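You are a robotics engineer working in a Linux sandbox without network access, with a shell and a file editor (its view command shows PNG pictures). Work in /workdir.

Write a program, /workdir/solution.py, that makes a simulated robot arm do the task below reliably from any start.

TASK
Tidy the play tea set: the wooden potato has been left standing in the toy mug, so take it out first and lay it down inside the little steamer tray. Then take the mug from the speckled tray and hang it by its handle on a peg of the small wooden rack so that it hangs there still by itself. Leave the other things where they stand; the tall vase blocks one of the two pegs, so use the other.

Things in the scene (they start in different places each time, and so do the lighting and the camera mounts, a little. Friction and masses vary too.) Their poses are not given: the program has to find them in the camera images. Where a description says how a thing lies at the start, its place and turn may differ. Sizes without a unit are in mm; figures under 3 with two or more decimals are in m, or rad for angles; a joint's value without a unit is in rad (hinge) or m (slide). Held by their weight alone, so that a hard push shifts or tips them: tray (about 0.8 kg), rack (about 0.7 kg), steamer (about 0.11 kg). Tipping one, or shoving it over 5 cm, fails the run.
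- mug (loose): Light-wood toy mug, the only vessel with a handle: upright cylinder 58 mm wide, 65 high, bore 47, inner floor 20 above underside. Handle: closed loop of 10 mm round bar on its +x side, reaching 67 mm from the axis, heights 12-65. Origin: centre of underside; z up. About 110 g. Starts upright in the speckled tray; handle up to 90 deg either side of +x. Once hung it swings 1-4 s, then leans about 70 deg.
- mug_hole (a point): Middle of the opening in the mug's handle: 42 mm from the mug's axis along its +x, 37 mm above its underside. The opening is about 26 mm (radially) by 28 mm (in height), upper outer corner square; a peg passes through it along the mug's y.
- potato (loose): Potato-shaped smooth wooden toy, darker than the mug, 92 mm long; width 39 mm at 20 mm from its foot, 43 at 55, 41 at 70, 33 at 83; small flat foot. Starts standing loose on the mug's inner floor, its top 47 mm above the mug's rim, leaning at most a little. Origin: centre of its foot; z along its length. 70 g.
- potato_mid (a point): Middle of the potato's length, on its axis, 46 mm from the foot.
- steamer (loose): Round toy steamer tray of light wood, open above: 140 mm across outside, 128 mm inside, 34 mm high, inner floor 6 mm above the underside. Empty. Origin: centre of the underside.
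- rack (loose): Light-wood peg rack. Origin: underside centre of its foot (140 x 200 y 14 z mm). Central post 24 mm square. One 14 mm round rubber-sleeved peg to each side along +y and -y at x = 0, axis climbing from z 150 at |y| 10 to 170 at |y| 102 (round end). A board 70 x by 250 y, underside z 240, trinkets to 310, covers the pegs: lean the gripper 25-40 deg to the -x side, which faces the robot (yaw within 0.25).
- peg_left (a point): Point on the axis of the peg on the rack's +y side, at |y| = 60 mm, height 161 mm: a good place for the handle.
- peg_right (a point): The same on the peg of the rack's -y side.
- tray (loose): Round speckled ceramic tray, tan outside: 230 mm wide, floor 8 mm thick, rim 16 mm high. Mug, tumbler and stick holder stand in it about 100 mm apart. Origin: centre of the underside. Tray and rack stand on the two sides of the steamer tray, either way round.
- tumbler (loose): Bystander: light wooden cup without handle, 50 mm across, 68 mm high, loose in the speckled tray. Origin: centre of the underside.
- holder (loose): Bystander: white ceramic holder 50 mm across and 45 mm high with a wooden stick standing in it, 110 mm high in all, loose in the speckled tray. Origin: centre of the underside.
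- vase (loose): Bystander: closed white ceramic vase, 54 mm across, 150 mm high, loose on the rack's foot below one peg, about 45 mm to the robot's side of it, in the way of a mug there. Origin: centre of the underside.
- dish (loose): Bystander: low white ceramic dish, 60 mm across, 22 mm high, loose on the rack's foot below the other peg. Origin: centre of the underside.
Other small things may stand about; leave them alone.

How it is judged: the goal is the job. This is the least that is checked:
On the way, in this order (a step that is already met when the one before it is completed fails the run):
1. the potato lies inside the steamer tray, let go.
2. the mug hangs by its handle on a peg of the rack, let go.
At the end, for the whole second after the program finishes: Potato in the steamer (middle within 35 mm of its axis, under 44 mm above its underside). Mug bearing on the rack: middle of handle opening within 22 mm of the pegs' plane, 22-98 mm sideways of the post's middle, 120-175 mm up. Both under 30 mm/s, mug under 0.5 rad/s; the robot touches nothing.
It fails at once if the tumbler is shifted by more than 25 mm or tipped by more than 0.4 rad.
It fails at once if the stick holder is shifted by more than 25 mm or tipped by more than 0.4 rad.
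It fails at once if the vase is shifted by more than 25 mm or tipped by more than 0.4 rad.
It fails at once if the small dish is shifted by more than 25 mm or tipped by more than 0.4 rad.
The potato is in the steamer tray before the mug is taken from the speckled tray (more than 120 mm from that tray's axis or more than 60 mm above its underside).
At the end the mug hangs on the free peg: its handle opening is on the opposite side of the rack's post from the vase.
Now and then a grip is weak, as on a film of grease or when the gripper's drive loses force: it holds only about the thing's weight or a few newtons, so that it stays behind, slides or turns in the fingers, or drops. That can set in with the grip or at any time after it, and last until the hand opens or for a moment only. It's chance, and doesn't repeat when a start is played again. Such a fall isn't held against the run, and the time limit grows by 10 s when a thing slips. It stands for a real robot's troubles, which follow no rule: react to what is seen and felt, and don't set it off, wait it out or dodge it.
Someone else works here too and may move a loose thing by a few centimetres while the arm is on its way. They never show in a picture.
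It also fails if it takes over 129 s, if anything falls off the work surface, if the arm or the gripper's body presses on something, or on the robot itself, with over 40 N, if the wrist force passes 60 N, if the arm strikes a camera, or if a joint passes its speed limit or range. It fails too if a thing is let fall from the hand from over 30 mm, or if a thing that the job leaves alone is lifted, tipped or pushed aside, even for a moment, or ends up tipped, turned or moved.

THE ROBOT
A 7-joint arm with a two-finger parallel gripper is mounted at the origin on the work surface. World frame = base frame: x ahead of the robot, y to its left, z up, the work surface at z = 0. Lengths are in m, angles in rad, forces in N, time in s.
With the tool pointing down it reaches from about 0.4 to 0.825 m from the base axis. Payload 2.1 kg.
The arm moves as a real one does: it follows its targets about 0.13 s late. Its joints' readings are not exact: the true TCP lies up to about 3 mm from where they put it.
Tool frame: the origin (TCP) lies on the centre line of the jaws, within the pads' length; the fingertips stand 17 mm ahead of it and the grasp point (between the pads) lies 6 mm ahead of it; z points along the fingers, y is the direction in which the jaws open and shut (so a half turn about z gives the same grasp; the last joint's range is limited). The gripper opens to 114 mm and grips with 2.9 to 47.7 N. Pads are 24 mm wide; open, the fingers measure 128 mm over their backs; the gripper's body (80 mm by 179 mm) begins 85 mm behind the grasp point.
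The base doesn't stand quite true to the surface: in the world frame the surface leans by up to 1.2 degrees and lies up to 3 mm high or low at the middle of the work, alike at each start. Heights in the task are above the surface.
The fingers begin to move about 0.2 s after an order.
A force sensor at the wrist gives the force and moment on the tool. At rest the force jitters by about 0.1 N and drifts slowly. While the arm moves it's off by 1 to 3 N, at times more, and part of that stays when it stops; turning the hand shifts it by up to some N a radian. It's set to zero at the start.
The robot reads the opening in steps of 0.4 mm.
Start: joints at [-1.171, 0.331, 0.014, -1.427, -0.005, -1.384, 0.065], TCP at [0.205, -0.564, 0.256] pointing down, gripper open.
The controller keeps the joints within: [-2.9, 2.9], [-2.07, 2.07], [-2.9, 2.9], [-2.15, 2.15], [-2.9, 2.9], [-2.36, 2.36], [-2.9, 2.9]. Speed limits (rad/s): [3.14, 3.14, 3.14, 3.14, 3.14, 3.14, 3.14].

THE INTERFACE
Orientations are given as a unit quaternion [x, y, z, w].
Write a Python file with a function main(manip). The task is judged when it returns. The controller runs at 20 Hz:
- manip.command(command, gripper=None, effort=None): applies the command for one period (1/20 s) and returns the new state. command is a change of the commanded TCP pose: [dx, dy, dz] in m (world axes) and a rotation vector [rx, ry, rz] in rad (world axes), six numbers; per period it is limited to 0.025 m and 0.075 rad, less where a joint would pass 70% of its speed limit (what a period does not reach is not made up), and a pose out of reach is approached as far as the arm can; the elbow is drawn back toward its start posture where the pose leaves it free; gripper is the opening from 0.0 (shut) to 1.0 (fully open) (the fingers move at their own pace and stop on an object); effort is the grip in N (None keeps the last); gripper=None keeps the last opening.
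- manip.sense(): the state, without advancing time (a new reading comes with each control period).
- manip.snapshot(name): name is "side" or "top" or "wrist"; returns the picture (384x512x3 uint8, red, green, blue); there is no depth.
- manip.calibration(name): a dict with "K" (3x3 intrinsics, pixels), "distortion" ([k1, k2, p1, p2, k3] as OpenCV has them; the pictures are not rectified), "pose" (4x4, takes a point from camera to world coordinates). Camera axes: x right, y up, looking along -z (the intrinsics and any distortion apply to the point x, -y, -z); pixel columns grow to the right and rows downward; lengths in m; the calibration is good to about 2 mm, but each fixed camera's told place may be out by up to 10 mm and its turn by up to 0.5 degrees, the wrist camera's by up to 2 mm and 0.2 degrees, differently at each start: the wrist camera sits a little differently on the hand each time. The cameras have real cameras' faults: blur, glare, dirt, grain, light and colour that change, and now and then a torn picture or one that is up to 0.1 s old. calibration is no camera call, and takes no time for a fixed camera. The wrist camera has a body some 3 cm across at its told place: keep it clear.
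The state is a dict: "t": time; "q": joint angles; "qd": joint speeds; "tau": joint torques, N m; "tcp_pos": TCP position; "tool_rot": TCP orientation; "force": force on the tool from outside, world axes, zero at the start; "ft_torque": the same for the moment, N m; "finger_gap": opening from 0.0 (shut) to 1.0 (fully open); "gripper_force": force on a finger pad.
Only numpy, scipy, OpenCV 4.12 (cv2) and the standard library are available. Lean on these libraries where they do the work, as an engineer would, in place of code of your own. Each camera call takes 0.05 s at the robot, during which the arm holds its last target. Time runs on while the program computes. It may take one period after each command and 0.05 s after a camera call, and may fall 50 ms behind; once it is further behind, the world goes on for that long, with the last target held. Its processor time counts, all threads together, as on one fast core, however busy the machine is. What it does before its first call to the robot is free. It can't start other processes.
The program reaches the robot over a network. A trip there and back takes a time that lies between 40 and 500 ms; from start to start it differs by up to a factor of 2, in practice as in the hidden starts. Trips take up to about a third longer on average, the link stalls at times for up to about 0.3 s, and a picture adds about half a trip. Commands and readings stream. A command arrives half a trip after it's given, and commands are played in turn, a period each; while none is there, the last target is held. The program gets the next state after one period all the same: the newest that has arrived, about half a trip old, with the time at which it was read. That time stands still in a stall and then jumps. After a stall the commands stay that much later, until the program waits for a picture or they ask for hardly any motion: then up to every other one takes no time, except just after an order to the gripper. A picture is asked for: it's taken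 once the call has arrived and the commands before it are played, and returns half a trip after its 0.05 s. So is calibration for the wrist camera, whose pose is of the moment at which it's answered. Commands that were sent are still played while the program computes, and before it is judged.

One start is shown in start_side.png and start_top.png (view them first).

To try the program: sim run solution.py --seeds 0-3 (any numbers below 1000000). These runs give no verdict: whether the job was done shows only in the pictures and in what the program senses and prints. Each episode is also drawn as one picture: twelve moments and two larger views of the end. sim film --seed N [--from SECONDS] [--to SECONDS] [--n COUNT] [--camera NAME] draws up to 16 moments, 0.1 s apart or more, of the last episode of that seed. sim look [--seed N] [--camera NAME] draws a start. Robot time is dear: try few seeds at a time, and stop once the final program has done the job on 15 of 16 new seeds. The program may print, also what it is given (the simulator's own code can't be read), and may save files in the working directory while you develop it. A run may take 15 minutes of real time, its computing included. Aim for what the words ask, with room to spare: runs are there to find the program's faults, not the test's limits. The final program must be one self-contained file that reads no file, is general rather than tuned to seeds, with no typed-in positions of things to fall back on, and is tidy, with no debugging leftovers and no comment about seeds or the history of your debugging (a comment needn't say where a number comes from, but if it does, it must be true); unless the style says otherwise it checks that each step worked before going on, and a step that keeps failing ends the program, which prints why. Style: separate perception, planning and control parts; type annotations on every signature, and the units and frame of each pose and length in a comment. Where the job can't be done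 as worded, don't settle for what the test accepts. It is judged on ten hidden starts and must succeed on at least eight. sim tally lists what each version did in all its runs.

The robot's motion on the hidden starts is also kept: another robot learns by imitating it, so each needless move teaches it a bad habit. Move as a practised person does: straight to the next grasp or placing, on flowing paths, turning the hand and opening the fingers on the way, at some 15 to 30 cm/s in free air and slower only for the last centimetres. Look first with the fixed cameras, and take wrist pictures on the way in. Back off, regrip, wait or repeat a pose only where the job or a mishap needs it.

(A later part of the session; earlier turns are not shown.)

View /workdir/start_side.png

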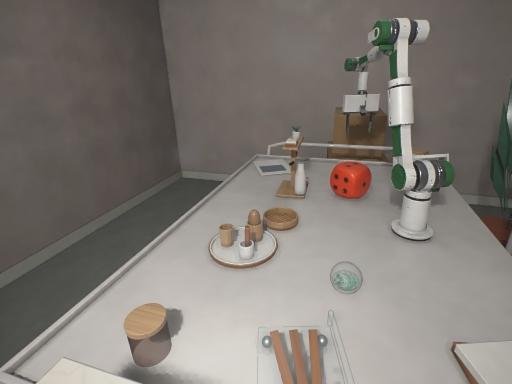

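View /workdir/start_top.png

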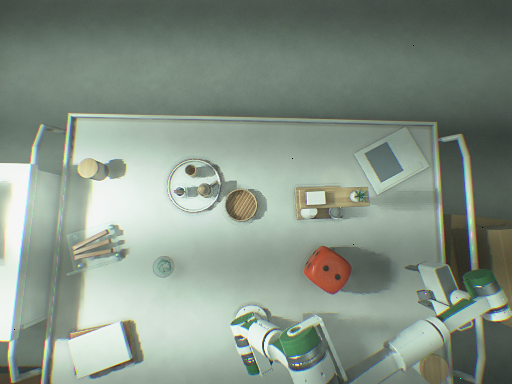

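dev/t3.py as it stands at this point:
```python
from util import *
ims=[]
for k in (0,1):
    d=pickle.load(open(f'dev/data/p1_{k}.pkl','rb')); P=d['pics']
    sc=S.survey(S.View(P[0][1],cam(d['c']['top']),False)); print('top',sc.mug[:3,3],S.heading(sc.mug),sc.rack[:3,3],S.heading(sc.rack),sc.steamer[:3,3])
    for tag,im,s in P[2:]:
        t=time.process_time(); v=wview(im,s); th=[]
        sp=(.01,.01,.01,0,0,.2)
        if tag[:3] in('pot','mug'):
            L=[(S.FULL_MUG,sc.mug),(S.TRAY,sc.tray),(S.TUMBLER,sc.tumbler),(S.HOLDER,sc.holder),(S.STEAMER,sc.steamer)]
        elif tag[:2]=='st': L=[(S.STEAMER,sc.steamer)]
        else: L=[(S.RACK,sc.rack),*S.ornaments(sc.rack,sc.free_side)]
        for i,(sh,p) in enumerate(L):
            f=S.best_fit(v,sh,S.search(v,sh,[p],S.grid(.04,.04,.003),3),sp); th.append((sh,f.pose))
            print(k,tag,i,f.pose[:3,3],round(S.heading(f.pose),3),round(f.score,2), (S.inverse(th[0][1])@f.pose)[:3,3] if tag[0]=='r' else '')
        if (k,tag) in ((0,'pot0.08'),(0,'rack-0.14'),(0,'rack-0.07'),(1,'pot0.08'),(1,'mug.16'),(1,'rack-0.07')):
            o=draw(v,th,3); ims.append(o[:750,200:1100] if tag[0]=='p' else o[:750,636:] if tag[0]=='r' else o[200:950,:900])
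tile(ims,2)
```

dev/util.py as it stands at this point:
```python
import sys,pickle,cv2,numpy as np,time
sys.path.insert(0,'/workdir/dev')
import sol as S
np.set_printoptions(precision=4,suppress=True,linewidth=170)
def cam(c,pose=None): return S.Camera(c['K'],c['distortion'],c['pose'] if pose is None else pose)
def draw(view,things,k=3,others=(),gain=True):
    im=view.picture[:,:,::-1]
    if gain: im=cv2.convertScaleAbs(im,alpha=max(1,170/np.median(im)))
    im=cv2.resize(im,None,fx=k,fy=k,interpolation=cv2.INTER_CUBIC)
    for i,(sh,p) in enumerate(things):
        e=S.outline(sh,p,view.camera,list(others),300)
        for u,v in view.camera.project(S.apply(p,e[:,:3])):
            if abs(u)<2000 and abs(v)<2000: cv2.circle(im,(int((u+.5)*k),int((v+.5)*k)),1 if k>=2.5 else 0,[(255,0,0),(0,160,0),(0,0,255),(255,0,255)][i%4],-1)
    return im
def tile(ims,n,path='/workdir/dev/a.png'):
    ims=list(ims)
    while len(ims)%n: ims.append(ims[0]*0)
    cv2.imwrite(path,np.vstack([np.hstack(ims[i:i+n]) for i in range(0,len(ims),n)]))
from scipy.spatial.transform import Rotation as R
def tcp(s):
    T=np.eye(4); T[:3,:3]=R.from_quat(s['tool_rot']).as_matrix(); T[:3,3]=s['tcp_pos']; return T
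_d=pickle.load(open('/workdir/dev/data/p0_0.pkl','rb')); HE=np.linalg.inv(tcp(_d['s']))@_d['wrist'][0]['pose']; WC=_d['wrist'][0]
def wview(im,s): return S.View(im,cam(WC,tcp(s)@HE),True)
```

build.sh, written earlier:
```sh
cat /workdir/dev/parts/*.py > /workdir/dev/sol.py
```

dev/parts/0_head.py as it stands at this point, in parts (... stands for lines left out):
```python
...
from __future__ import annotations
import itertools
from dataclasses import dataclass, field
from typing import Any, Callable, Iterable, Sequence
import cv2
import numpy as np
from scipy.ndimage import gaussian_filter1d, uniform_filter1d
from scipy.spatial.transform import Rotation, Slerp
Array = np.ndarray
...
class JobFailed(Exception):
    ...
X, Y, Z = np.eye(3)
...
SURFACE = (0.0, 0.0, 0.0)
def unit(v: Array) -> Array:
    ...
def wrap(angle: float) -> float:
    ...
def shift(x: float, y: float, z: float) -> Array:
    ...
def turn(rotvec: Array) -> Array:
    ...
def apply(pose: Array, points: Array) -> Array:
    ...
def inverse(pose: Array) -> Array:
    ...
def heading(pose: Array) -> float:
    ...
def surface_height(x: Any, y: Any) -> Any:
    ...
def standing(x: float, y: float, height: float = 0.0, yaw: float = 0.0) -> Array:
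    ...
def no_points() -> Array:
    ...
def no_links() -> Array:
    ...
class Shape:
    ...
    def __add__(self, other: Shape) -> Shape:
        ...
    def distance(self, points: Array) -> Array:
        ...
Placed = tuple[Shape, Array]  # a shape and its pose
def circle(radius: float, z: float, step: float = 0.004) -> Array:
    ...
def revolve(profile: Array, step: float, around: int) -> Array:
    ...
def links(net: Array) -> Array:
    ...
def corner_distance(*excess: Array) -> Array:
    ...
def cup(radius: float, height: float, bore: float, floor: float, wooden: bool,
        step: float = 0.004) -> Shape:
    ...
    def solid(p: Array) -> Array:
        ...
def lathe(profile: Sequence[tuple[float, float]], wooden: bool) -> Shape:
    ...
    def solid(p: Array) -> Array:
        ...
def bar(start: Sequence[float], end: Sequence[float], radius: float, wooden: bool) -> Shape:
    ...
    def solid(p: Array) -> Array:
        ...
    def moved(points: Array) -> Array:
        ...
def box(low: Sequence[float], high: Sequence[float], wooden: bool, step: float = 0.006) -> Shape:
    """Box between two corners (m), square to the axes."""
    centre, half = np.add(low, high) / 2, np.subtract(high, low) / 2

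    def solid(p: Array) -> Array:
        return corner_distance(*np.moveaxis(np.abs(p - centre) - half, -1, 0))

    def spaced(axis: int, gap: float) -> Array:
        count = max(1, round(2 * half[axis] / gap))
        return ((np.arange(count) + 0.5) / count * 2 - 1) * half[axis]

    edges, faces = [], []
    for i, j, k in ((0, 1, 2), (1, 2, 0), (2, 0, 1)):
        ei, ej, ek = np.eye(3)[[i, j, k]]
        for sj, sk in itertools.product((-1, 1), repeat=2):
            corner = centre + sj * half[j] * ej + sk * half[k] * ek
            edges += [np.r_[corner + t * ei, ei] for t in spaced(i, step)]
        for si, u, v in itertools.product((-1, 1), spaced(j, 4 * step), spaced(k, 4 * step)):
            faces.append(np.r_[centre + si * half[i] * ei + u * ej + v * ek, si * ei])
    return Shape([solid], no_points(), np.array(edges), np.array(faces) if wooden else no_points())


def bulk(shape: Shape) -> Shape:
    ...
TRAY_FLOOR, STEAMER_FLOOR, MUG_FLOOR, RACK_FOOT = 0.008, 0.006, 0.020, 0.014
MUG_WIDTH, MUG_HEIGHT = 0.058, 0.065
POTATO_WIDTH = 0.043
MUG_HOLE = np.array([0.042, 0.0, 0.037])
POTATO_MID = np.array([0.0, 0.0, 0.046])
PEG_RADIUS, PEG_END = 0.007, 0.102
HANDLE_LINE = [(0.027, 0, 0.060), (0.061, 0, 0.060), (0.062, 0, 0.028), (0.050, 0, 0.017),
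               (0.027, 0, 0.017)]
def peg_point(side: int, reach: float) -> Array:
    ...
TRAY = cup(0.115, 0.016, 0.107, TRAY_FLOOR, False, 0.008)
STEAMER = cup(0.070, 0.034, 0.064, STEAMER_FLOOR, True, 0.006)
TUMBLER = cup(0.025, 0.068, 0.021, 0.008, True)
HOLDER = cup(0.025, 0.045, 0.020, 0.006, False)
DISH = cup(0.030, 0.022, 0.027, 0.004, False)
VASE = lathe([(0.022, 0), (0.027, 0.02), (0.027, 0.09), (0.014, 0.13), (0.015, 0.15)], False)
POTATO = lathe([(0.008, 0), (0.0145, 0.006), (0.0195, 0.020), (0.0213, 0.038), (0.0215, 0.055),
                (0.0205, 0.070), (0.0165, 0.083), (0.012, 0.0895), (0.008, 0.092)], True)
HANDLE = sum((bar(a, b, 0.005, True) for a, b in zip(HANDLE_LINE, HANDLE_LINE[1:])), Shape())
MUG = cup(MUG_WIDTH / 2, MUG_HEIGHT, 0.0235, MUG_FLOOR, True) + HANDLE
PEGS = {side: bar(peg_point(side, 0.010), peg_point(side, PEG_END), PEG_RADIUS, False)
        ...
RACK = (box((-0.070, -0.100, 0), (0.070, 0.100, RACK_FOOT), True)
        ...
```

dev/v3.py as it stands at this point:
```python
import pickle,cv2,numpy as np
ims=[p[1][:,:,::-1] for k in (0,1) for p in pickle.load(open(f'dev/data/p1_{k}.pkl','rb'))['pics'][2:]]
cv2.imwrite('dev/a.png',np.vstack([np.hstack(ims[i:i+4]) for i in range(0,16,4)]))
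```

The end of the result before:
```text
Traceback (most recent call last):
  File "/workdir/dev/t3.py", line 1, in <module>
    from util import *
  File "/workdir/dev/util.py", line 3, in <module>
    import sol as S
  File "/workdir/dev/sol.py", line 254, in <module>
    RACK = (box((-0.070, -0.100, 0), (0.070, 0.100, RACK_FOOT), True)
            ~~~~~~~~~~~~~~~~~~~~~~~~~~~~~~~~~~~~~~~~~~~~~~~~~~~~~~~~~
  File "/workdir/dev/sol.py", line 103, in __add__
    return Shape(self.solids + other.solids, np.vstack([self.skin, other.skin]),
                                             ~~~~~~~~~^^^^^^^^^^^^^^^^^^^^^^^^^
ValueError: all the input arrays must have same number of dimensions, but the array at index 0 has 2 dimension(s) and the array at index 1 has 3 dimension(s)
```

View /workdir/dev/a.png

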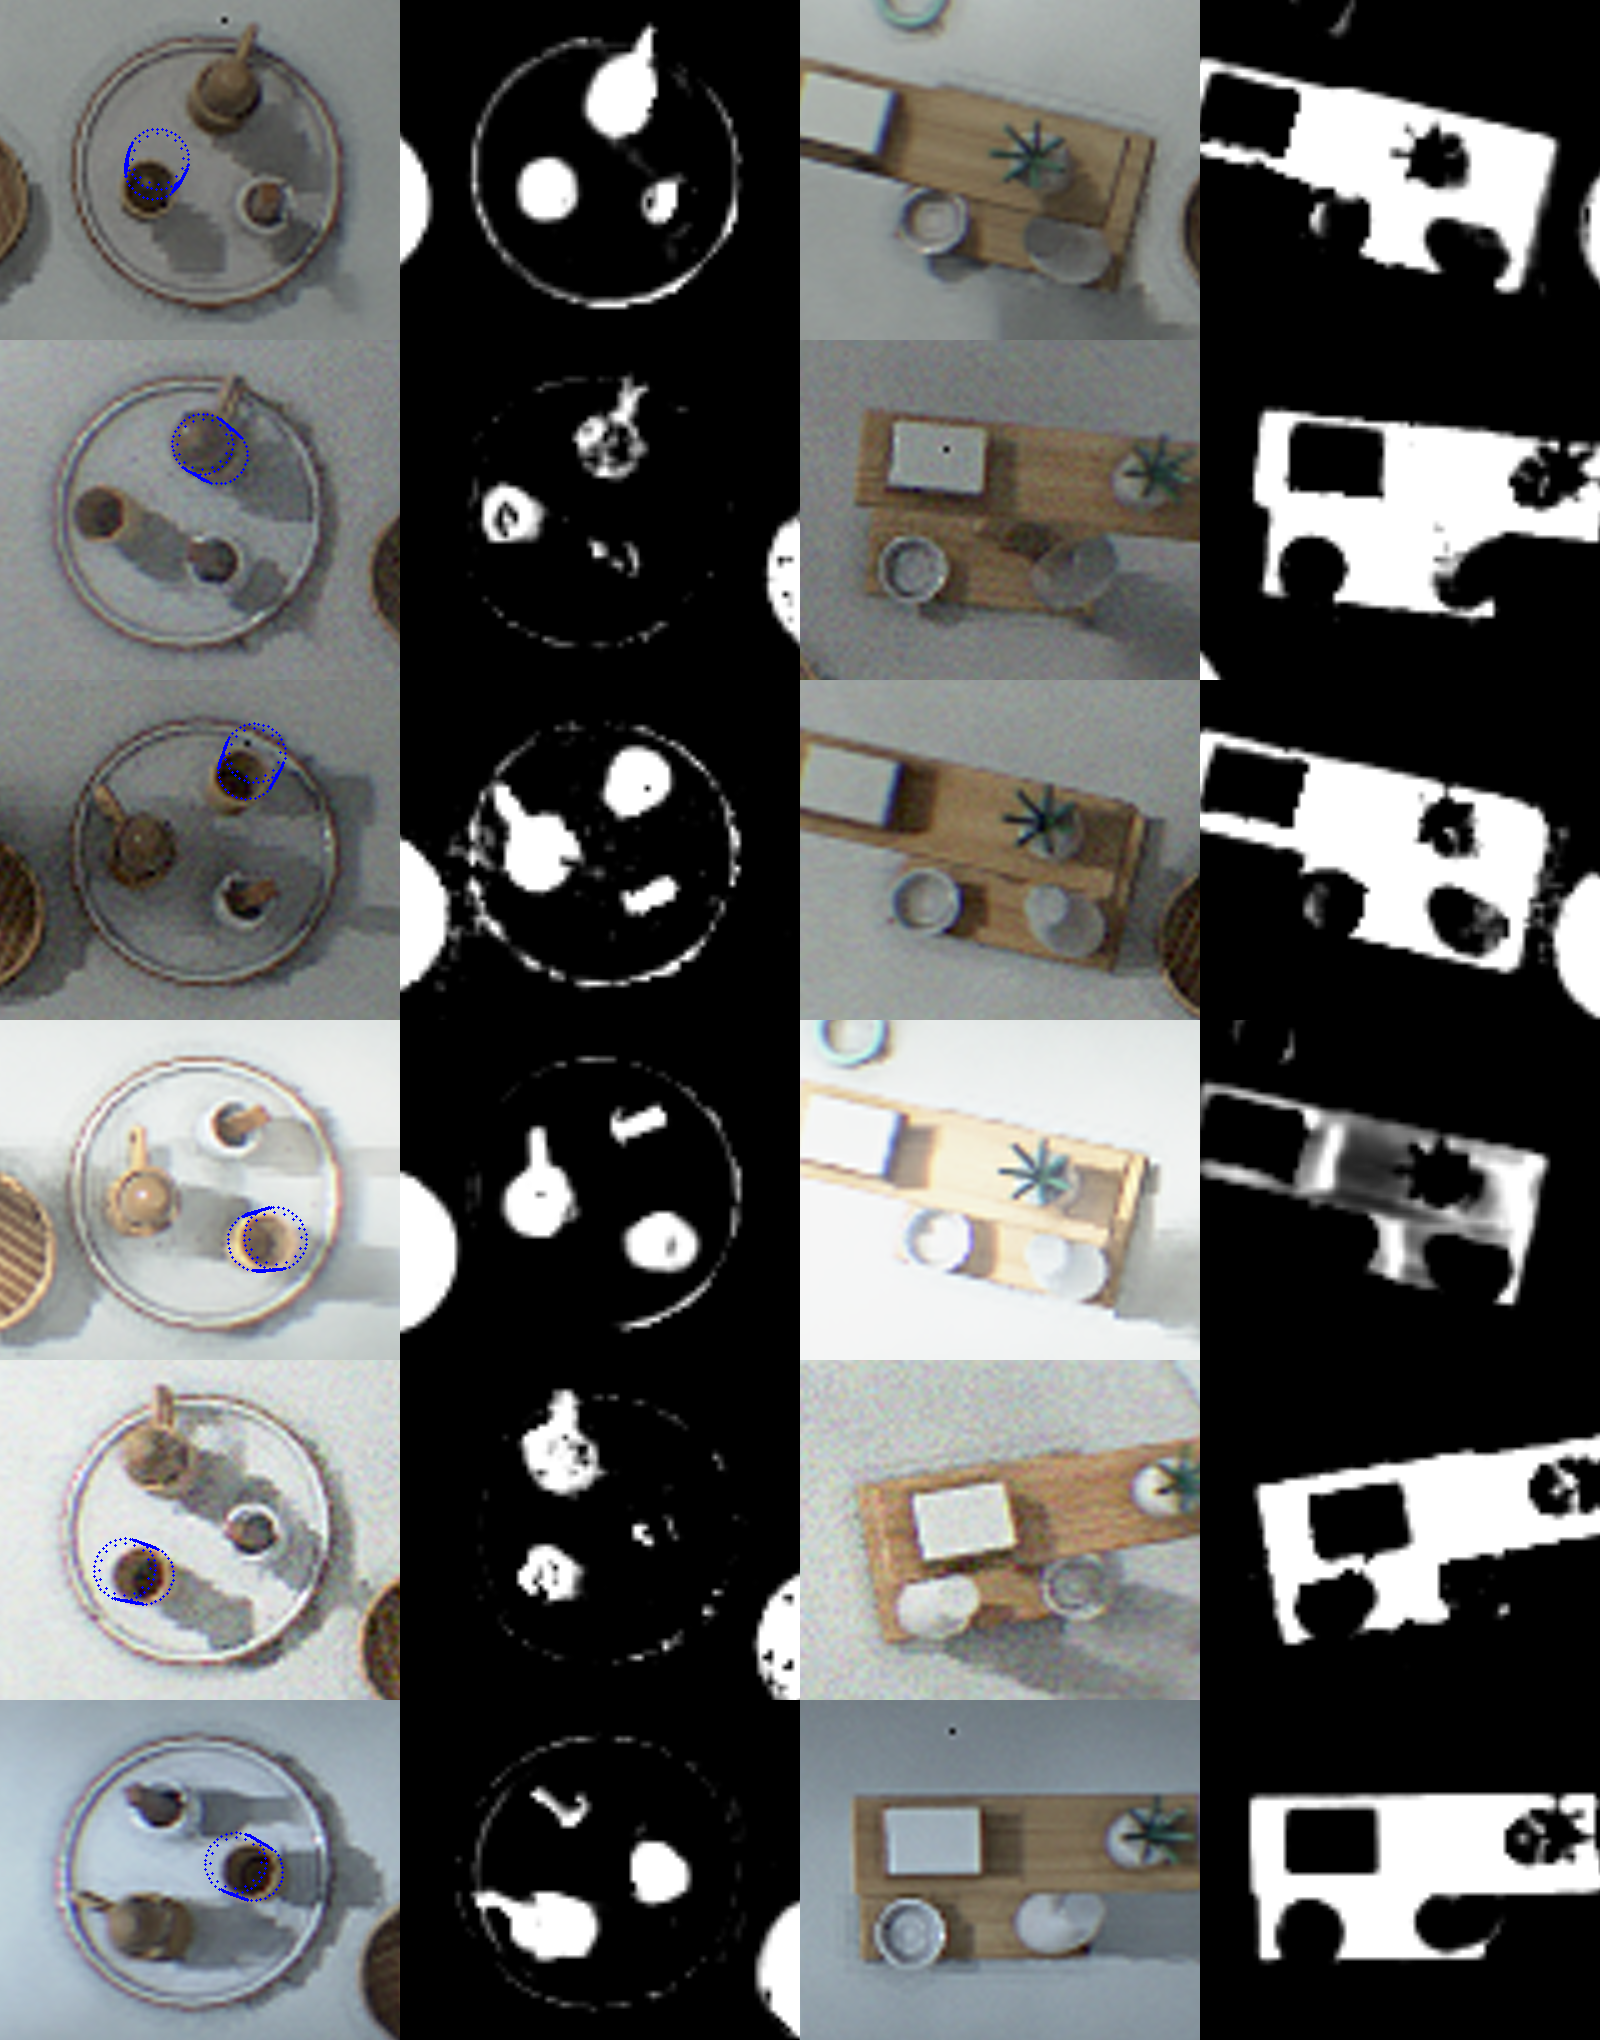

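```bash
cd /workdir; sed -i 's/return Shape(\[solid\], no_points(), np.array(edges)/return Shape([solid], no_links(), np.array(edges)/' dev/parts/0_head.py; sh dev/build.sh; python3 dev/t3.py
```

```text
{'tray': 0.62, 'steamer': 0.71, 'rack': 0.42, 'mug': 0.64, 'tumbler': 0.77, 'holder': 0.48} 1 0.19
top [ 0.6096 -0.1654  0.0081] 0.9659344028824483 [ 0.5933  0.2981 -0.0002] -0.25577755070405594 [ 0.516   0.0256 -0.    ]
0 pot0.16 0 [ 0.6076 -0.1623 -0.001 ] 1.024 0.63 
0 pot0.16 1 [ 0.5495 -0.1771  0.0063] -0.001 0.63 
0 pot0.16 2 [ 0.5373 -0.2338 -0.0128] 0.002 0.59 
0 pot0.16 3 [ 0.5057 -0.1093  0.0093] -0.0 0.28 
0 pot0.16 4 [ 0.5123  0.0359 -0.0256] 0.005 0.74 
0 pot0.08 0 [ 0.6052 -0.1659  0.0025] 1.018 0.62 
0 pot0.08 1 [ 0.5489 -0.1844 -0.003 ] 0.0 0.59 
0 pot0.08 2 [ 0.532  -0.2354 -0.0062] 0.001 0.51 
0 pot0.08 3 [ 0.5191 -0.137  -0.004 ] 0.002 0.37 
0 pot0.08 4 [ 0.5094  0.0279 -0.0036] -0.0 0.6 
0 st0 0 [ 0.5073  0.0319 -0.0052] 0.001 0.77 
0 st45 0 [ 0.5108  0.0321 -0.0011] 0.0 0.42 
0 mug.2 0 [ 0.6044 -0.166   0.0006] 1.025 0.66 
0 mug.2 1 [ 0.5511 -0.1756  0.0014] -0.0 0.76 
0 mug.2 2 [ 0.5273 -0.2389 -0.0108] 0.002 0.64 
0 mug.2 3 [ 0.5104 -0.144  -0.0037] 0.002 0.34 
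0 mug.2 4 [ 0.5236 -0.0116 -0.0037] 0.001 0.02 
0 mug.16 0 [ 0.604  -0.1661  0.0011] 0.816 0.59 
0 mug.16 1 [ 0.5507 -0.1755  0.    ] -0.0 0.72 
0 mug.16 2 [ 0.5272 -0.2389 -0.0092] 0.001 0.62 
0 mug.16 3 [ 0.5054 -0.1438 -0.01  ] 0.003 0.32 
0 mug.16 4 [ 0.5207 -0.0108 -0.0039] 0.001 0.02 
0 rack-0.14 0 [0.5812 0.3038 0.001 ] -0.236 0.5 [0. 0. 0.]
0 rack-0.14 1 [0.5253 0.2535 0.0122] -0.252 0.58 [-0.0425 -0.062   0.0112]
0 rack-0.14 2 [0.5535 0.3688 0.0117] -0.255 0.7 [-0.0421  0.0567  0.0107]
0 rack-0.07 0 [ 0.5799  0.3047 -0.0025] -0.254 0.22 [0. 0. 0.]
0 rack-0.07 1 [0.5246 0.2487 0.0034] -0.255 0.47 [-0.0395 -0.0681  0.0059]
0 rack-0.07 2 [0.5534 0.3706 0.0059] -0.255 0.71 [-0.0422  0.0571  0.0084]
{'tray': 0.69, 'steamer': 0.88, 'rack': 0.55, 'mug': 0.61, 'tumbler': 0.67, 'holder': 0.52} 1 0.37
top [0.6308 0.2013 0.0079] -0.8279801457639873 [ 0.6096 -0.2572 -0.0002] 0.23221225830927777 [ 0.5222 -0.0661 -0.0002]
1 pot0.16 0 [ 0.6404  0.1971 -0.0003] -0.909 0.64 
1 pot0.16 1 [0.661  0.1438 0.0029] -0.001 0.63 
1 pot0.16 2 [ 0.733   0.1425 -0.0086] 0.003 0.72 
1 pot0.16 3 [ 0.633   0.0979 -0.0008] 0.002 0.53 
1 pot0.16 4 [ 0.5345 -0.0784 -0.0089] 0.002 0.52 
1 pot0.08 0 [0.6428 0.1941 0.0016] -0.912 0.63 
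1 pot0.08 1 [0.6624 0.1407 0.0065] -0.002 0.63 
1 pot0.08 2 [ 0.7348  0.1379 -0.0057] 0.001 0.72 
1 pot0.08 3 [ 0.6346  0.0946 -0.0003] 0.001 0.55 
1 pot0.08 4 [ 0.5274 -0.0781  0.0025] -0.0 0.3 
1 st0 0 [ 0.5332 -0.0805 -0.002 ] 0.0 0.36 
1 st45 0 [ 0.5339 -0.0771 -0.0016] -0.001 0.25 
1 mug.2 0 [0.6422 0.1965 0.0023] -0.886 0.64 
1 mug.2 1 [0.6692 0.1402 0.0079] -0.001 0.7 
1 mug.2 2 [0.7297 0.1394 0.0013] 0.001 0.63 
1 mug.2 3 [ 0.6342  0.0973 -0.0002] 0.001 0.62 
1 mug.2 4 [ 0.5361 -0.0791 -0.0085] 0.001 0.63 
1 mug.16 0 [0.6413 0.1983 0.0009] -0.884 0.64 
1 mug.16 1 [0.668  0.1429 0.0042] 0.0 0.65 
1 mug.16 2 [ 0.7288  0.1422 -0.0012] 0.001 0.59 
1 mug.16 3 [ 0.6334  0.0995 -0.0015] 0.001 0.61 
1 mug.16 4 [ 0.5355 -0.0765 -0.0108] 0.002 0.64 
1 rack-0.14 0 [ 0.6379 -0.292  -0.0087] 0.164 0.07 [0. 0. 0.]
1 rack-0.14 1 [ 0.6065 -0.3345  0.0056] 0.234 0.72 [-0.038  -0.0368  0.0143]
1 rack-0.14 2 [ 0.5733 -0.2455  0.0101] 0.233 0.26 [-0.0561  0.0563  0.0189]
1 rack-0.07 0 [ 0.64   -0.2855 -0.0036] 0.298 0.08 [ 0. -0.  0.]
1 rack-0.07 1 [ 0.6049 -0.3372  0.0013] 0.234 0.59 [-0.0487 -0.0391  0.0049]
1 rack-0.07 2 [ 0.5791 -0.2435  0.0026] 0.234 0.3 [-0.0459  0.058   0.0062]
```

View /workdir/dev/a.png

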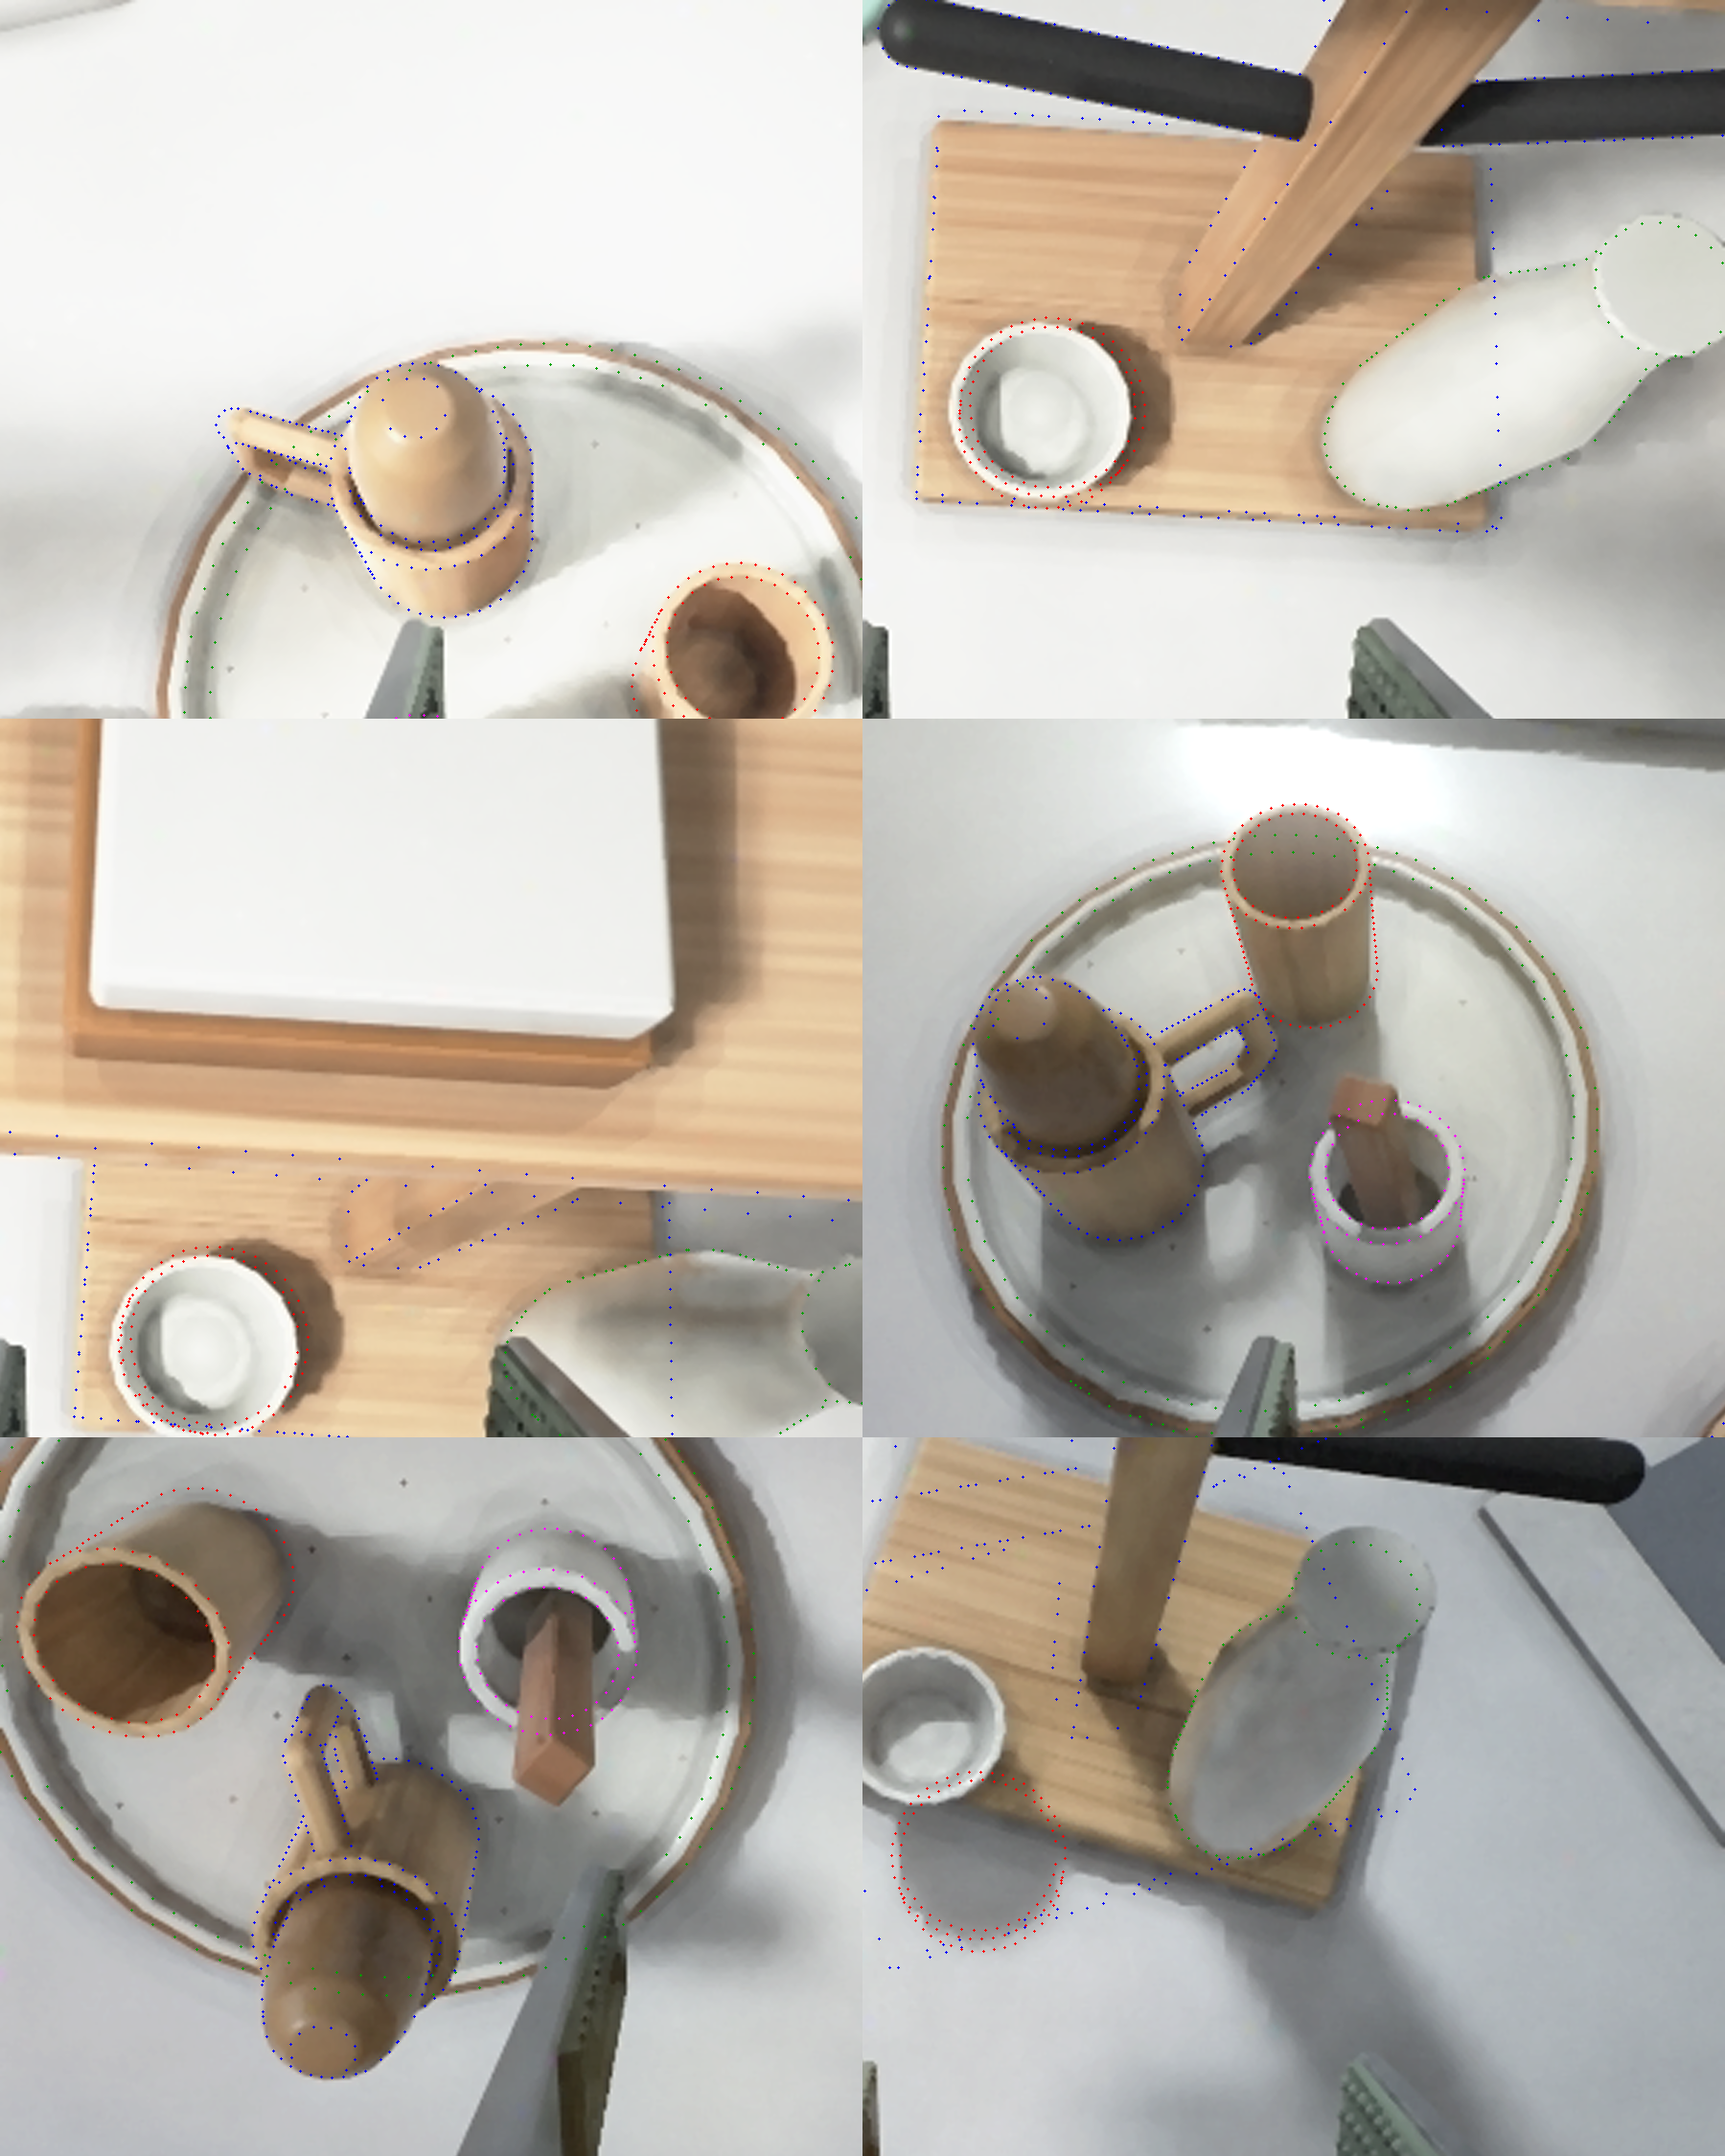

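```bash
cd /workdir; cat > dev/parts/3_plan.py <<'E'


# ======================================================================================
# Planning: hand paths that the arm can reach and that keep clear of the things
# ======================================================================================

PERIOD = 0.05
FULL_OPENING = 0.114
GRASP_POINT = np.array([0.0, 0.0, 0.006])   # tool frame
CAMERA_PLACE = np.array([0.083, -0.025, -0.162])  # tool frame, for keeping it clear
FAST, BRISK, SLOW = 0.27, 0.14, 0.055       # m/s: free air, near things, the last centimetres
TURN_RATE, JOINT_RATE = 1.05, 1.5           # rad/s of the hand and of any joint


def attitude(yaw: float, lean: float, roll: float = 0.0) -> Array:
    """Hand pose at the world origin, fingers down and tool x at azimuth `yaw`, then leant
    by `lean` (positive: fingertips toward that azimuth) and rolled about it (all rad)."""
    return poses_of(np.array([[0, 0, 0, yaw, roll, -lean]]))[0]


def poses_of(rows: Array) -> Array:
    """Hand poses from rows of world x, y, z (m) and Z-X-Y Euler angles from fingers-down (rad)."""
    poses = np.tile(np.eye(4), (len(rows), 1, 1))
    poses[:, :3, :3] = Rotation.from_euler("ZXY", rows[:, 3:]).as_matrix() * [1, -1, -1]
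    poses[:, :3, 3] = rows[:, :3]
    return poses


def row_of(pose: Array) -> Array:
    return np.r_[pose[:3, 3], Rotation.from_matrix(pose[:3, :3] * [1, -1, -1]).as_euler("ZXY")]


def putting(hand: Array, point: Array, place: Array) -> Array:
    """The hand pose, turned like `hand`, that has a tool-frame `point` at the world `place`."""
    return shift(*(place - apply(hand, point))) @ hand


def raised(hand: Array, up: float, back: float = 0.0) -> Array:
    """The hand pose moved `up` along world z and `back` along the fingers (m)."""
    return shift(0, 0, up) @ hand @ shift(0, 0, -back)


def joint_angles(hands: Array) -> Array:
    """Joint angles (n, 7; rad) for hand poses, with the elbow up and joint 3 at zero."""
    shoulder, upper_arm, forearm, wrist_offset, tool = 0.2136, 0.475, 0.4516, 0.036, 0.3232

    def angle_about(axis: Array, first: Array, second: Array) -> Array:
        return np.arctan2(np.sum(np.cross(first, second) * axis, 1), np.sum(first * second, 1))

    fingers = hands[:, :3, 2]
    wrist_axis = np.zeros_like(fingers)
    for _ in range(4):
        x, y, z = (hands[:, :3, 3] - tool * fingers + wrist_offset * wrist_axis - shoulder * Z).T
        q1, span = np.arctan2(y, x), np.sqrt(x * x + y * y + z * z)
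        bend = np.arccos(np.clip((span ** 2 - upper_arm ** 2 - forearm ** 2)
                                 / (2 * upper_arm * forearm), -1, 1))
        q2 = np.arccos(z / span) - np.arctan2(forearm * np.sin(bend), upper_arm + forearm * np.cos(bend))
        out, up = np.sin(q2 + bend), np.cos(q2 + bend)
        fore = np.column_stack([out * np.cos(q1), out * np.sin(q1), up])
        wrist_axis = unit(np.cross(fore, fingers))
    elbow_axis = np.column_stack([-np.sin(q1), np.cos(q1), 0 * q1])
    return np.column_stack([q1, q2, 0 * q1, -bend, angle_about(fore, elbow_axis, wrist_axis),
                            -angle_about(wrist_axis, fore, fingers),
                            angle_about(fingers, wrist_axis, -hands[:, :3, 1])])


def reachable(hands: Array) -> Array:
    """Which hand poses keep every joint inside its range, and elbow and wrist bent."""
    q = np.abs(joint_angles(hands))
    return np.all((q < [2.7, 1.9, 1.0, 2.11, 2.7, 2.28, 2.75]) & (q >= [0, 0, 0, 0.4, 0, 0.3, 0]), axis=1)


def fingers(opening: float) -> Shape:
    """Both fingers in the tool frame at an opening (m)."""
    inner, outer = opening / 2, opening / 2 + 0.008
    return (box((-0.012, inner, -0.079), (0.012, outer, 0.017), False, 0.012)
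            + box((-0.012, -outer, -0.079), (0.012, -inner, 0.017), False, 0.012))


def ball(centre: Array, radius: float) -> Array:
    directions = np.array([d for d in itertools.product((-1.0, 0.0, 1.0), repeat=3) if any(d)])
    return centre + radius * unit(directions)


GRIPPER_BODY = box((-0.040, -0.0895, -0.170), (0.040, 0.0895, -0.079), False, 0.014)
HAND_POINTS = np.vstack([  # tool frame: body and its front face, camera, last link, wrist joint
    GRIPPER_BODY.creases[:, :3],
    [(x, y, -0.079) for x in (-0.015, 0.015) for y in np.linspace(-0.07, 0.07, 7)],
    ball(CAMERA_PLACE, 0.020), ball(-0.215 * Z, 0.050), ball(-0.323 * Z, 0.095)])


def body_points(shape: Shape, count: int = 120) -> Array:
    return thinned(np.vstack([shape.creases[:, :3], thinned(shape.skin[:, 0, :3], 150)]), count)


def clearances(hands: Array, points: Array, things: Sequence[Placed]) -> Array:
    """For each hand pose, the least distance (m) from tool-frame points to the things."""
    world = (points @ hands[:, :3, :3].transpose(0, 2, 1) + hands[:, None, :3, 3]).astype(np.float32)
    gaps = np.full(world.shape[:2], 0.1, np.float32)
    for shape, pose in things:
        near = np.hypot(world[..., 0] - pose[0, 3], world[..., 1] - pose[1, 3]) < 0.19
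        near &= world[..., 2] < 0.37
        gaps[near] = np.minimum(gaps[near], shape.distance(apply(inverse(pose), world[near])))
    return gaps.min(axis=1)


Leg = tuple[Array, float]  # the hand pose to go to, and the speed (m/s) on the way there


def travel_time(start: Array, end: Array, speed: float = FAST) -> float:
    step = row_of(end) - row_of(start)
    return float(max(np.linalg.norm(step[:3]) / speed, np.linalg.norm(step[3:]) / TURN_RATE))


def between(start: Array, end: Array, count: int) -> Array:
    return poses_of(np.linspace(row_of(start), row_of(end), count))


def trajectory(start: Array, legs: Sequence[Leg]) -> Array:
    """Hand poses, one a period, along straight legs with rounded corners and soft ends."""
    rows, times = [row_of(start)], [0.0]
    for end, speed in legs:
        joint_step = np.abs(np.diff(joint_angles(between(start, end, 13)), axis=0)).max(axis=1)
        steps = np.maximum(max(travel_time(start, end, speed), 1e-3) / 12, joint_step / JOINT_RATE)
        rows += list(np.linspace(rows[-1], row_of(end), 13)[1:])
        times += list(times[-1] + np.cumsum(steps))
        start = end
    ticks = np.arange(-4, np.ceil(times[-1] / PERIOD) + 5) * PERIOD
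    samples = np.column_stack([np.interp(ticks, times, column) for column in np.array(rows).T])
    for width in (7, 3):
        samples = uniform_filter1d(samples, width, axis=0, mode="nearest")
    return poses_of(samples[1:])


@dataclass
class Room:
    """What a move has to keep clear of, and what it carries."""
    things: list[Placed]
    opening: float                 # of the fingers, m
    load: Placed | None = None     # a held shape and its pose in the tool frame

    def __post_init__(self) -> None:
        self.points = np.vstack([HAND_POINTS, fingers(self.opening).creases[:, :3]])
        if self.load is not None:
            self.points = np.vstack([self.points, apply(self.load[1], body_points(self.load[0]))])

    def gap(self, hands: Iterable[Array]) -> float:
        """Least clearance (m) over some hand poses; negative if one is out of reach."""
        hands = np.array(list(hands))
        return float(clearances(hands, self.points, self.things).min()) if reachable(hands).all() else -1.0

    def route(self, start: Array, end: Array, margin: float = 0.025) -> list[Leg]:
        """Legs through free air: straight if there is room, else bent over or round."""
        margin = min(margin, 0.8 * float(clearances(np.array([start, end]), self.points, self.things).min()))
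        count = int(travel_time(start, end) / 0.1) + 5
        line = between(start, end, 5)
        outward = unit(line[2, :3, 3] * [1, 1, 0])
        bends = sorted(itertools.product((0, 0.03, 0.06, 0.10, 0.15, 0.22), (0, -0.05, 0.05, -0.11, 0.11)),
                       key=lambda bend: np.hypot(*bend))

        def candidates() -> Iterable[tuple[list[Leg], float]]:
            for up, out in bends:
                stops = [shift(*(up * Z + out * outward)) @ line[k] for k in (1, 3)] if up or out else []
                corners = [start, *stops, end]
                hands = np.vstack([between(a, b, count // len(corners[1:]) + 2)[1:]
                                   for a, b in zip(corners, corners[1:])])
                yield [(corner, FAST) for corner in corners[1:]], self.gap(hands)

        return first_clear(candidates(), margin, 0.4 * margin, "no free path for the arm")


def first_clear(candidates: Iterable[tuple[Any, float]], wanted: float, least: float, why: str) -> Any:
    """The first candidate with the wanted clearance (m), else the clearest if it has the least."""
    best, best_gap = None, least
    for candidate, gap in candidates:
        if gap >= wanted:
            return candidate
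        if gap > best_gap:
            best, best_gap = candidate, gap
    if best is None:
        raise JobFailed(why)
    return best
E
cat > dev/parts/5_control.py <<'E'


# ======================================================================================
# Control: streaming poses to the arm, working the fingers, taking pictures
# ======================================================================================

State = dict[str, Any]
Guard = Callable[[State], bool]  # true when a move has to stop


def measured_pose(state: State) -> Array:
    """The hand's pose as the joints tell it."""
    return shift(*state["tcp_pos"]) @ turn(Rotation.from_quat(state["tool_rot"]).as_rotvec())


class Robot:
    """The arm, its gripper and the cameras."""

    def __init__(self, manip: Any) -> None:
        self.manip = manip
        self.calibration = {name: manip.calibration(name) for name in ("top", "side", "wrist")}
        self.state: State = manip.sense()
        self.hand = measured_pose(self.state)  # the commanded pose
        self.mount = inverse(self.hand) @ self.calibration["wrist"]["pose"]  # camera in tool frame

    @property
    def opening(self) -> float:
        """Distance between the pads (m)."""
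        return float(self.state["finger_gap"]) * FULL_OPENING

    def step(self, hand: Array, opening: float | None = None, effort: float | None = None) -> None:
        """Command a hand pose for one period, and maybe an opening (m) and a grip (N)."""
        rotation = Rotation.from_matrix(hand[:3, :3] @ self.hand[:3, :3].T).as_rotvec()
        self.state = self.manip.command(np.r_[hand[:3, 3] - self.hand[:3, 3], rotation],
                                        None if opening is None else opening / FULL_OPENING, effort)
        self.hand = hand

    def hold(self, seconds: float) -> None:
        for _ in range(round(seconds / PERIOD)):
            self.step(self.hand)

    def move(self, legs: Sequence[Leg], opening: float | None = None, guard: Guard | None = None) -> bool:
        """Follow the legs, setting the fingers on the way. False if the guard stopped the move."""
        for hand in trajectory(self.hand, legs):
            previous = self.hand
            self.step(hand, opening)
            opening = None
            if guard is not None and guard(self.state):
                stride = row_of(hand) - row_of(previous)
                for easing in poses_of(row_of(hand) + np.outer([0.6, 0.9], stride)):
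                    self.step(easing)
                return False
        return True

    def at_rest(self) -> bool:
        return bool(np.abs(self.state["qd"]).max() < 0.015)

    def camera(self, name: str, hand: Array) -> Camera:
        told = self.calibration[name]
        return Camera(told["K"], told["distortion"], hand @ self.mount if name == "wrist" else told["pose"])

    def look(self, name: str = "wrist") -> View:
        """Take a picture; for the wrist camera, once the hand has come to rest."""
        for _ in range(3):
            if name == "wrist":
                self.hold(0.2)
            picture = self.manip.snapshot(name)
            self.state = self.manip.sense()
            if name != "wrist" or self.at_rest():
                break
        seen_from = measured_pose(self.state)
        # The controller drops what it can't reach in a period, so carry on from where the arm is.
        if self.at_rest() and np.abs(seen_from - self.hand).max() > 0.003:
            self.hand = seen_from
        return View(picture, self.camera(name, seen_from), name == "wrist")
E
sh dev/build.sh; cat > dev/t4.py <<'E'
from util import *
L=[l for k in (0,1) for l in pickle.load(open(f'dev/data/p1_{k}.pkl','rb'))['log']]
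Q=np.array([l[0]['q'] for l in L]); H=np.array([tcp(l[0]) for l in L]); J=S.joint_angles(H)
for i in range(0,len(L),70): print(Q[i],J[i]-Q[i])
g=[(round(l[0]['t'],2),round(l[0]['finger_gap'],3)) for l in L]
print([x for x,y in zip(g[1:],g) if abs(x[1]-y[1])>0.005][:40])
print(S.attitude(0,.5)); print(S.row_of(S.attitude(1,.5,.1)))
E
python3 dev/t4.py
cat > dev/probe2.py <<'E'
import sys; sys.path.insert(0,'/workdir/dev')
E
cat dev/sol.py > dev/probe2.py; cat >> dev/probe2.py <<'E'
def main(m):
    import pickle
    np.set_printoptions(precision=4,suppress=True,linewidth=150)
    r=Robot(m); log=[]; pics=[]
    oc=m.command
    class M:
        def __getattr__(s,n): return getattr(m,n)
        def command(s,*a):
            st=m.command(*a); log.append((st,r.hand)); return st
    r.manip=M()
    def at(x,y,z,yaw=None,lean=0): return shift(x,y,z)@attitude(np.arctan2(y,x) if yaw is None else yaw,lean)
    def snap(tag):
        r.hold(.25); im=m.snapshot('wrist'); pics.append((tag,im,m.sense())); print(tag,m.sense()['tcp_pos']-r.hand[:3,3],m.sense()['q'])
    def touch(x,y,legs):
        r.move([*legs,(at(x,y,.12),FAST),(at(x,y,.034),BRISK)],0.0); r.hold(.6); f0=r.state['force'][2]; tr=[]
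        for i in range(90):
            r.step(raised(r.hand,-0.0004)); tr.append((r.state['tcp_pos'][2],r.state['force'][2]-f0))
            if tr[-1][1]>3: break
        p=r.state['tcp_pos']; print('touch',p,np.array(tr[-8:]).T)
        for i in range(5): r.step(raised(r.hand,0.001))
        r.move([(at(x,y,.12),BRISK)])
    touch(.58,-.36,[(at(.5,-.42,.25),FAST)])
    for i,(dx,dy,z,yaw,lean) in enumerate([(0,-.05,.2,1.5,.7),(.04,-.04,.17,2.3,.7),(0,0,.155,1.02,0),(0.03,.05,.17,-1.3,.6)]):
        r.move([(raised(r.hand,.05 if i==0 else 0.001),FAST),(at(.605+dx,-.165+dy,z,yaw,lean),FAST)],0.1); snap(f'mug{i}')
    touch(.74,.05,[(at(.7,-.03,.2),FAST)])
    touch(.41,-0.06,[(at(.55,0,.15),FAST)])
    r.move([(at(.43,.15,.2,0,0),FAST),(at(.5,.42,.16,-.25,.65),FAST)],.1); snap('rack0')
    r.move([(at(.53,.44,.15,-.25,.65),FAST)]); snap('rack1')
    touch(.48,.48,[])
    pickle.dump(dict(log=log,pics=pics),open('/workdir/dev/data/p2.pkl','wb'))
E
sim run dev/probe2.py --seeds 0
```

```text
[-1.1697  0.3306  0.0173 -1.4315 -0.0046 -1.381   0.0667] [ 0.0113  0.0027 -0.0173  0.003   0.0057 -0.0003 -0.0061]
[ 0.1523  0.0081 -0.4384 -2.0953 -0.0075 -0.4618  0.0085] [-0.4559 -0.0603  0.4384 -0.0555  0.0149 -0.004  -0.0298]
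[-0.0266  0.6176  0.0434 -1.3162 -0.2352 -1.8108 -0.4494] [ 0.0258  0.007  -0.0434  0.0075  0.0159  0.0038 -0.0179]
[ 0.2942 -0.2673 -0.4104 -2.1475 -0.2275 -0.8079  0.1504] [-0.5292 -0.0129  0.4104 -0.0368  0.2108  0.0151 -0.2206]
[ 1.1861  0.3608 -0.3062 -1.6543 -0.3814 -0.993   1.278 ] [-0.2449 -0.0618  0.3062 -0.0496 -0.1266 -0.0349  0.0893]
[ 0.8166  0.6124  0.0551 -1.4549 -0.032  -1.314  -0.0056] [ 0.0355  0.0088 -0.0551  0.0102  0.0295 -0.0005 -0.0243]
[ 0.141   0.3101 -0.3448 -1.9393  0.0807 -1.1488 -0.1884] [-0.2993 -0.0714  0.3448 -0.0536 -0.1023  0.0005  0.0957]
[ 0.0288  0.8809  0.0481 -0.9426 -0.0483 -1.5547 -0.0603] [ 0.0208  0.008  -0.0481  0.0096  0.0338 -0.0006 -0.0188]
[ 0.0046  0.9042  0.0971 -0.9933 -0.0852 -1.486  -0.0396] [ 0.0449  0.0153 -0.0971  0.0195  0.0708 -0.0006 -0.039 ]
[-0.4366  0.6846  0.032  -0.9349 -0.1255 -1.7348 -0.4801] [ 0.0142  0.0053 -0.032   0.0061  0.0178  0.0007 -0.0117]
[-0.6052  0.8076  0.0405 -1.1474 -0.0445 -1.4256 -0.0717] [ 0.0207  0.0067 -0.0405  0.0079  0.027  -0.0004 -0.0179]
[-1.159   0.2996  0.0172 -1.4662 -0.0015 -1.362   0.0469] [ 0.0117  0.0026 -0.0172  0.003   0.0053 -0.0003 -0.0058]
[ 1.2866  0.0433 -1.0517 -2.0832 -0.0412 -0.4205  0.1684] [-1.1241 -0.1436  1.0517 -0.1038  0.0287 -0.0154 -0.1074]
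[-0.0598  0.918  -0.2889 -1.0336  0.0241 -2.0777 -0.0077] [-0.1385 -0.0662  0.2889 -0.0484 -0.1336 -0.0069  0.1349]
[ 0.4637 -0.2812 -0.319  -2.1399 -0.2022 -0.8534  0.3499] [-0.4165 -0.0139  0.319  -0.0293  0.1654  0.0127 -0.173 ]
[(3.47, 0.918), (3.52, 0.861), (3.52, 0.851), (3.58, 0.794), (3.62, 0.738), (4.33, 0.701), (22.15, 0.691), (22.34, 0.494), (22.39, 0.434), (22.48, 0.337), (22.52, 0.277), (22.57, 0.217), (22.62, 0.157), (22.67, 0.107), (22.72, 0.05), (22.77, 0.017), (22.82, 0.007), (1.12, 1.001), (3.06, 0.981), (3.11, 0.935), (3.17, 0.871), (3.22, 0.814), (3.25, 0.774), (3.3, 0.728), (3.37, 0.708), (3.42, 0.701)]
[[ 0.8776  0.      0.4794  0.    ]
 [ 0.     -1.      0.      0.    ]
 [ 0.4794 -0.     -0.8776  0.    ]
 [ 0.      0.      0.      1.    ]]
[ 0.   0.   0.   1.   0.1 -0.5]
seed 0: ran (50.46 s)
  peaks (forces smoothed over 0.04 s; joint_speed as a share of its limit): {'wrist_N': 34.09, 'joint_speed': 0.49}
  printed:
    touch [ 0.578  -0.3614  0.009 ] [[0.0105 0.01   0.0096 0.0093 0.0091 0.009  0.009  0.009 ]
     [0.3    0.6638 0.2707 0.5566 1.9247 2.8163 2.8163 4.1644]]
    mug0 [-0.0021 -0.0016  0.0021] [-0.8573  0.6278  0.4566 -1.2489  0.3831 -1.5921 -1.9863]
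    mug1 [-0.0021 -0.0019  0.0022] [-0.5765  0.9872  0.5311 -0.6846 -0.0028 -2.1095 -2.431 ]
    mug2 [-0.0022 -0.0008  0.0022] [-0.2286  0.4373  0.0245 -1.5024 -0.0078 -1.2016 -1.2181]
    mug3 [-0.0022 -0.0013  0.0004] [ 0.5326  0.5427 -0.5194 -1.6203 -0.4077 -0.9667  1.6155]
    touch [0.738  0.0486 0.0137] [[0.0162 0.0153 0.0149 0.0145 0.0142 0.0138 0.0138 0.0137]
     [0.3906 0.3968 0.5242 0.3398 0.2584 2.0282 2.3887 3.3674]]
    touch [ 0.408  -0.0614  0.0141] [[ 0.0166  0.0162  0.0158  0.0154  0.015   0.0147  0.0143  0.0141]
     [ 0.0333  0.2028  0.1101  0.0226 -0.041  -0.1021 -0.3351  3.7251]]
    rack0 [-0.0019 -0.0017  0.0024] [ 1.0479  0.3769 -0.0175 -1.802  -0.8026 -0.9306  1.7726]
    rack1 [-0.0017 -0.0018  0.0021] [ 1.0558  0.457  -0.0629 -1.7132 -0.7773 -0.9096  1.7297]
    touch [0.478  0.4786 0.0208] [[ 0.023   0.0228  0.0225  0.0221  0.0214  0.021   0.0209  0.0208]
     [ 0.0112  0.2294  0.1651  0.4279  0.1764 -0.0258  0.8194  3.3456]]
seed 0 drawn, picture: /workdir/pics/film_5_0.png
1 run
```

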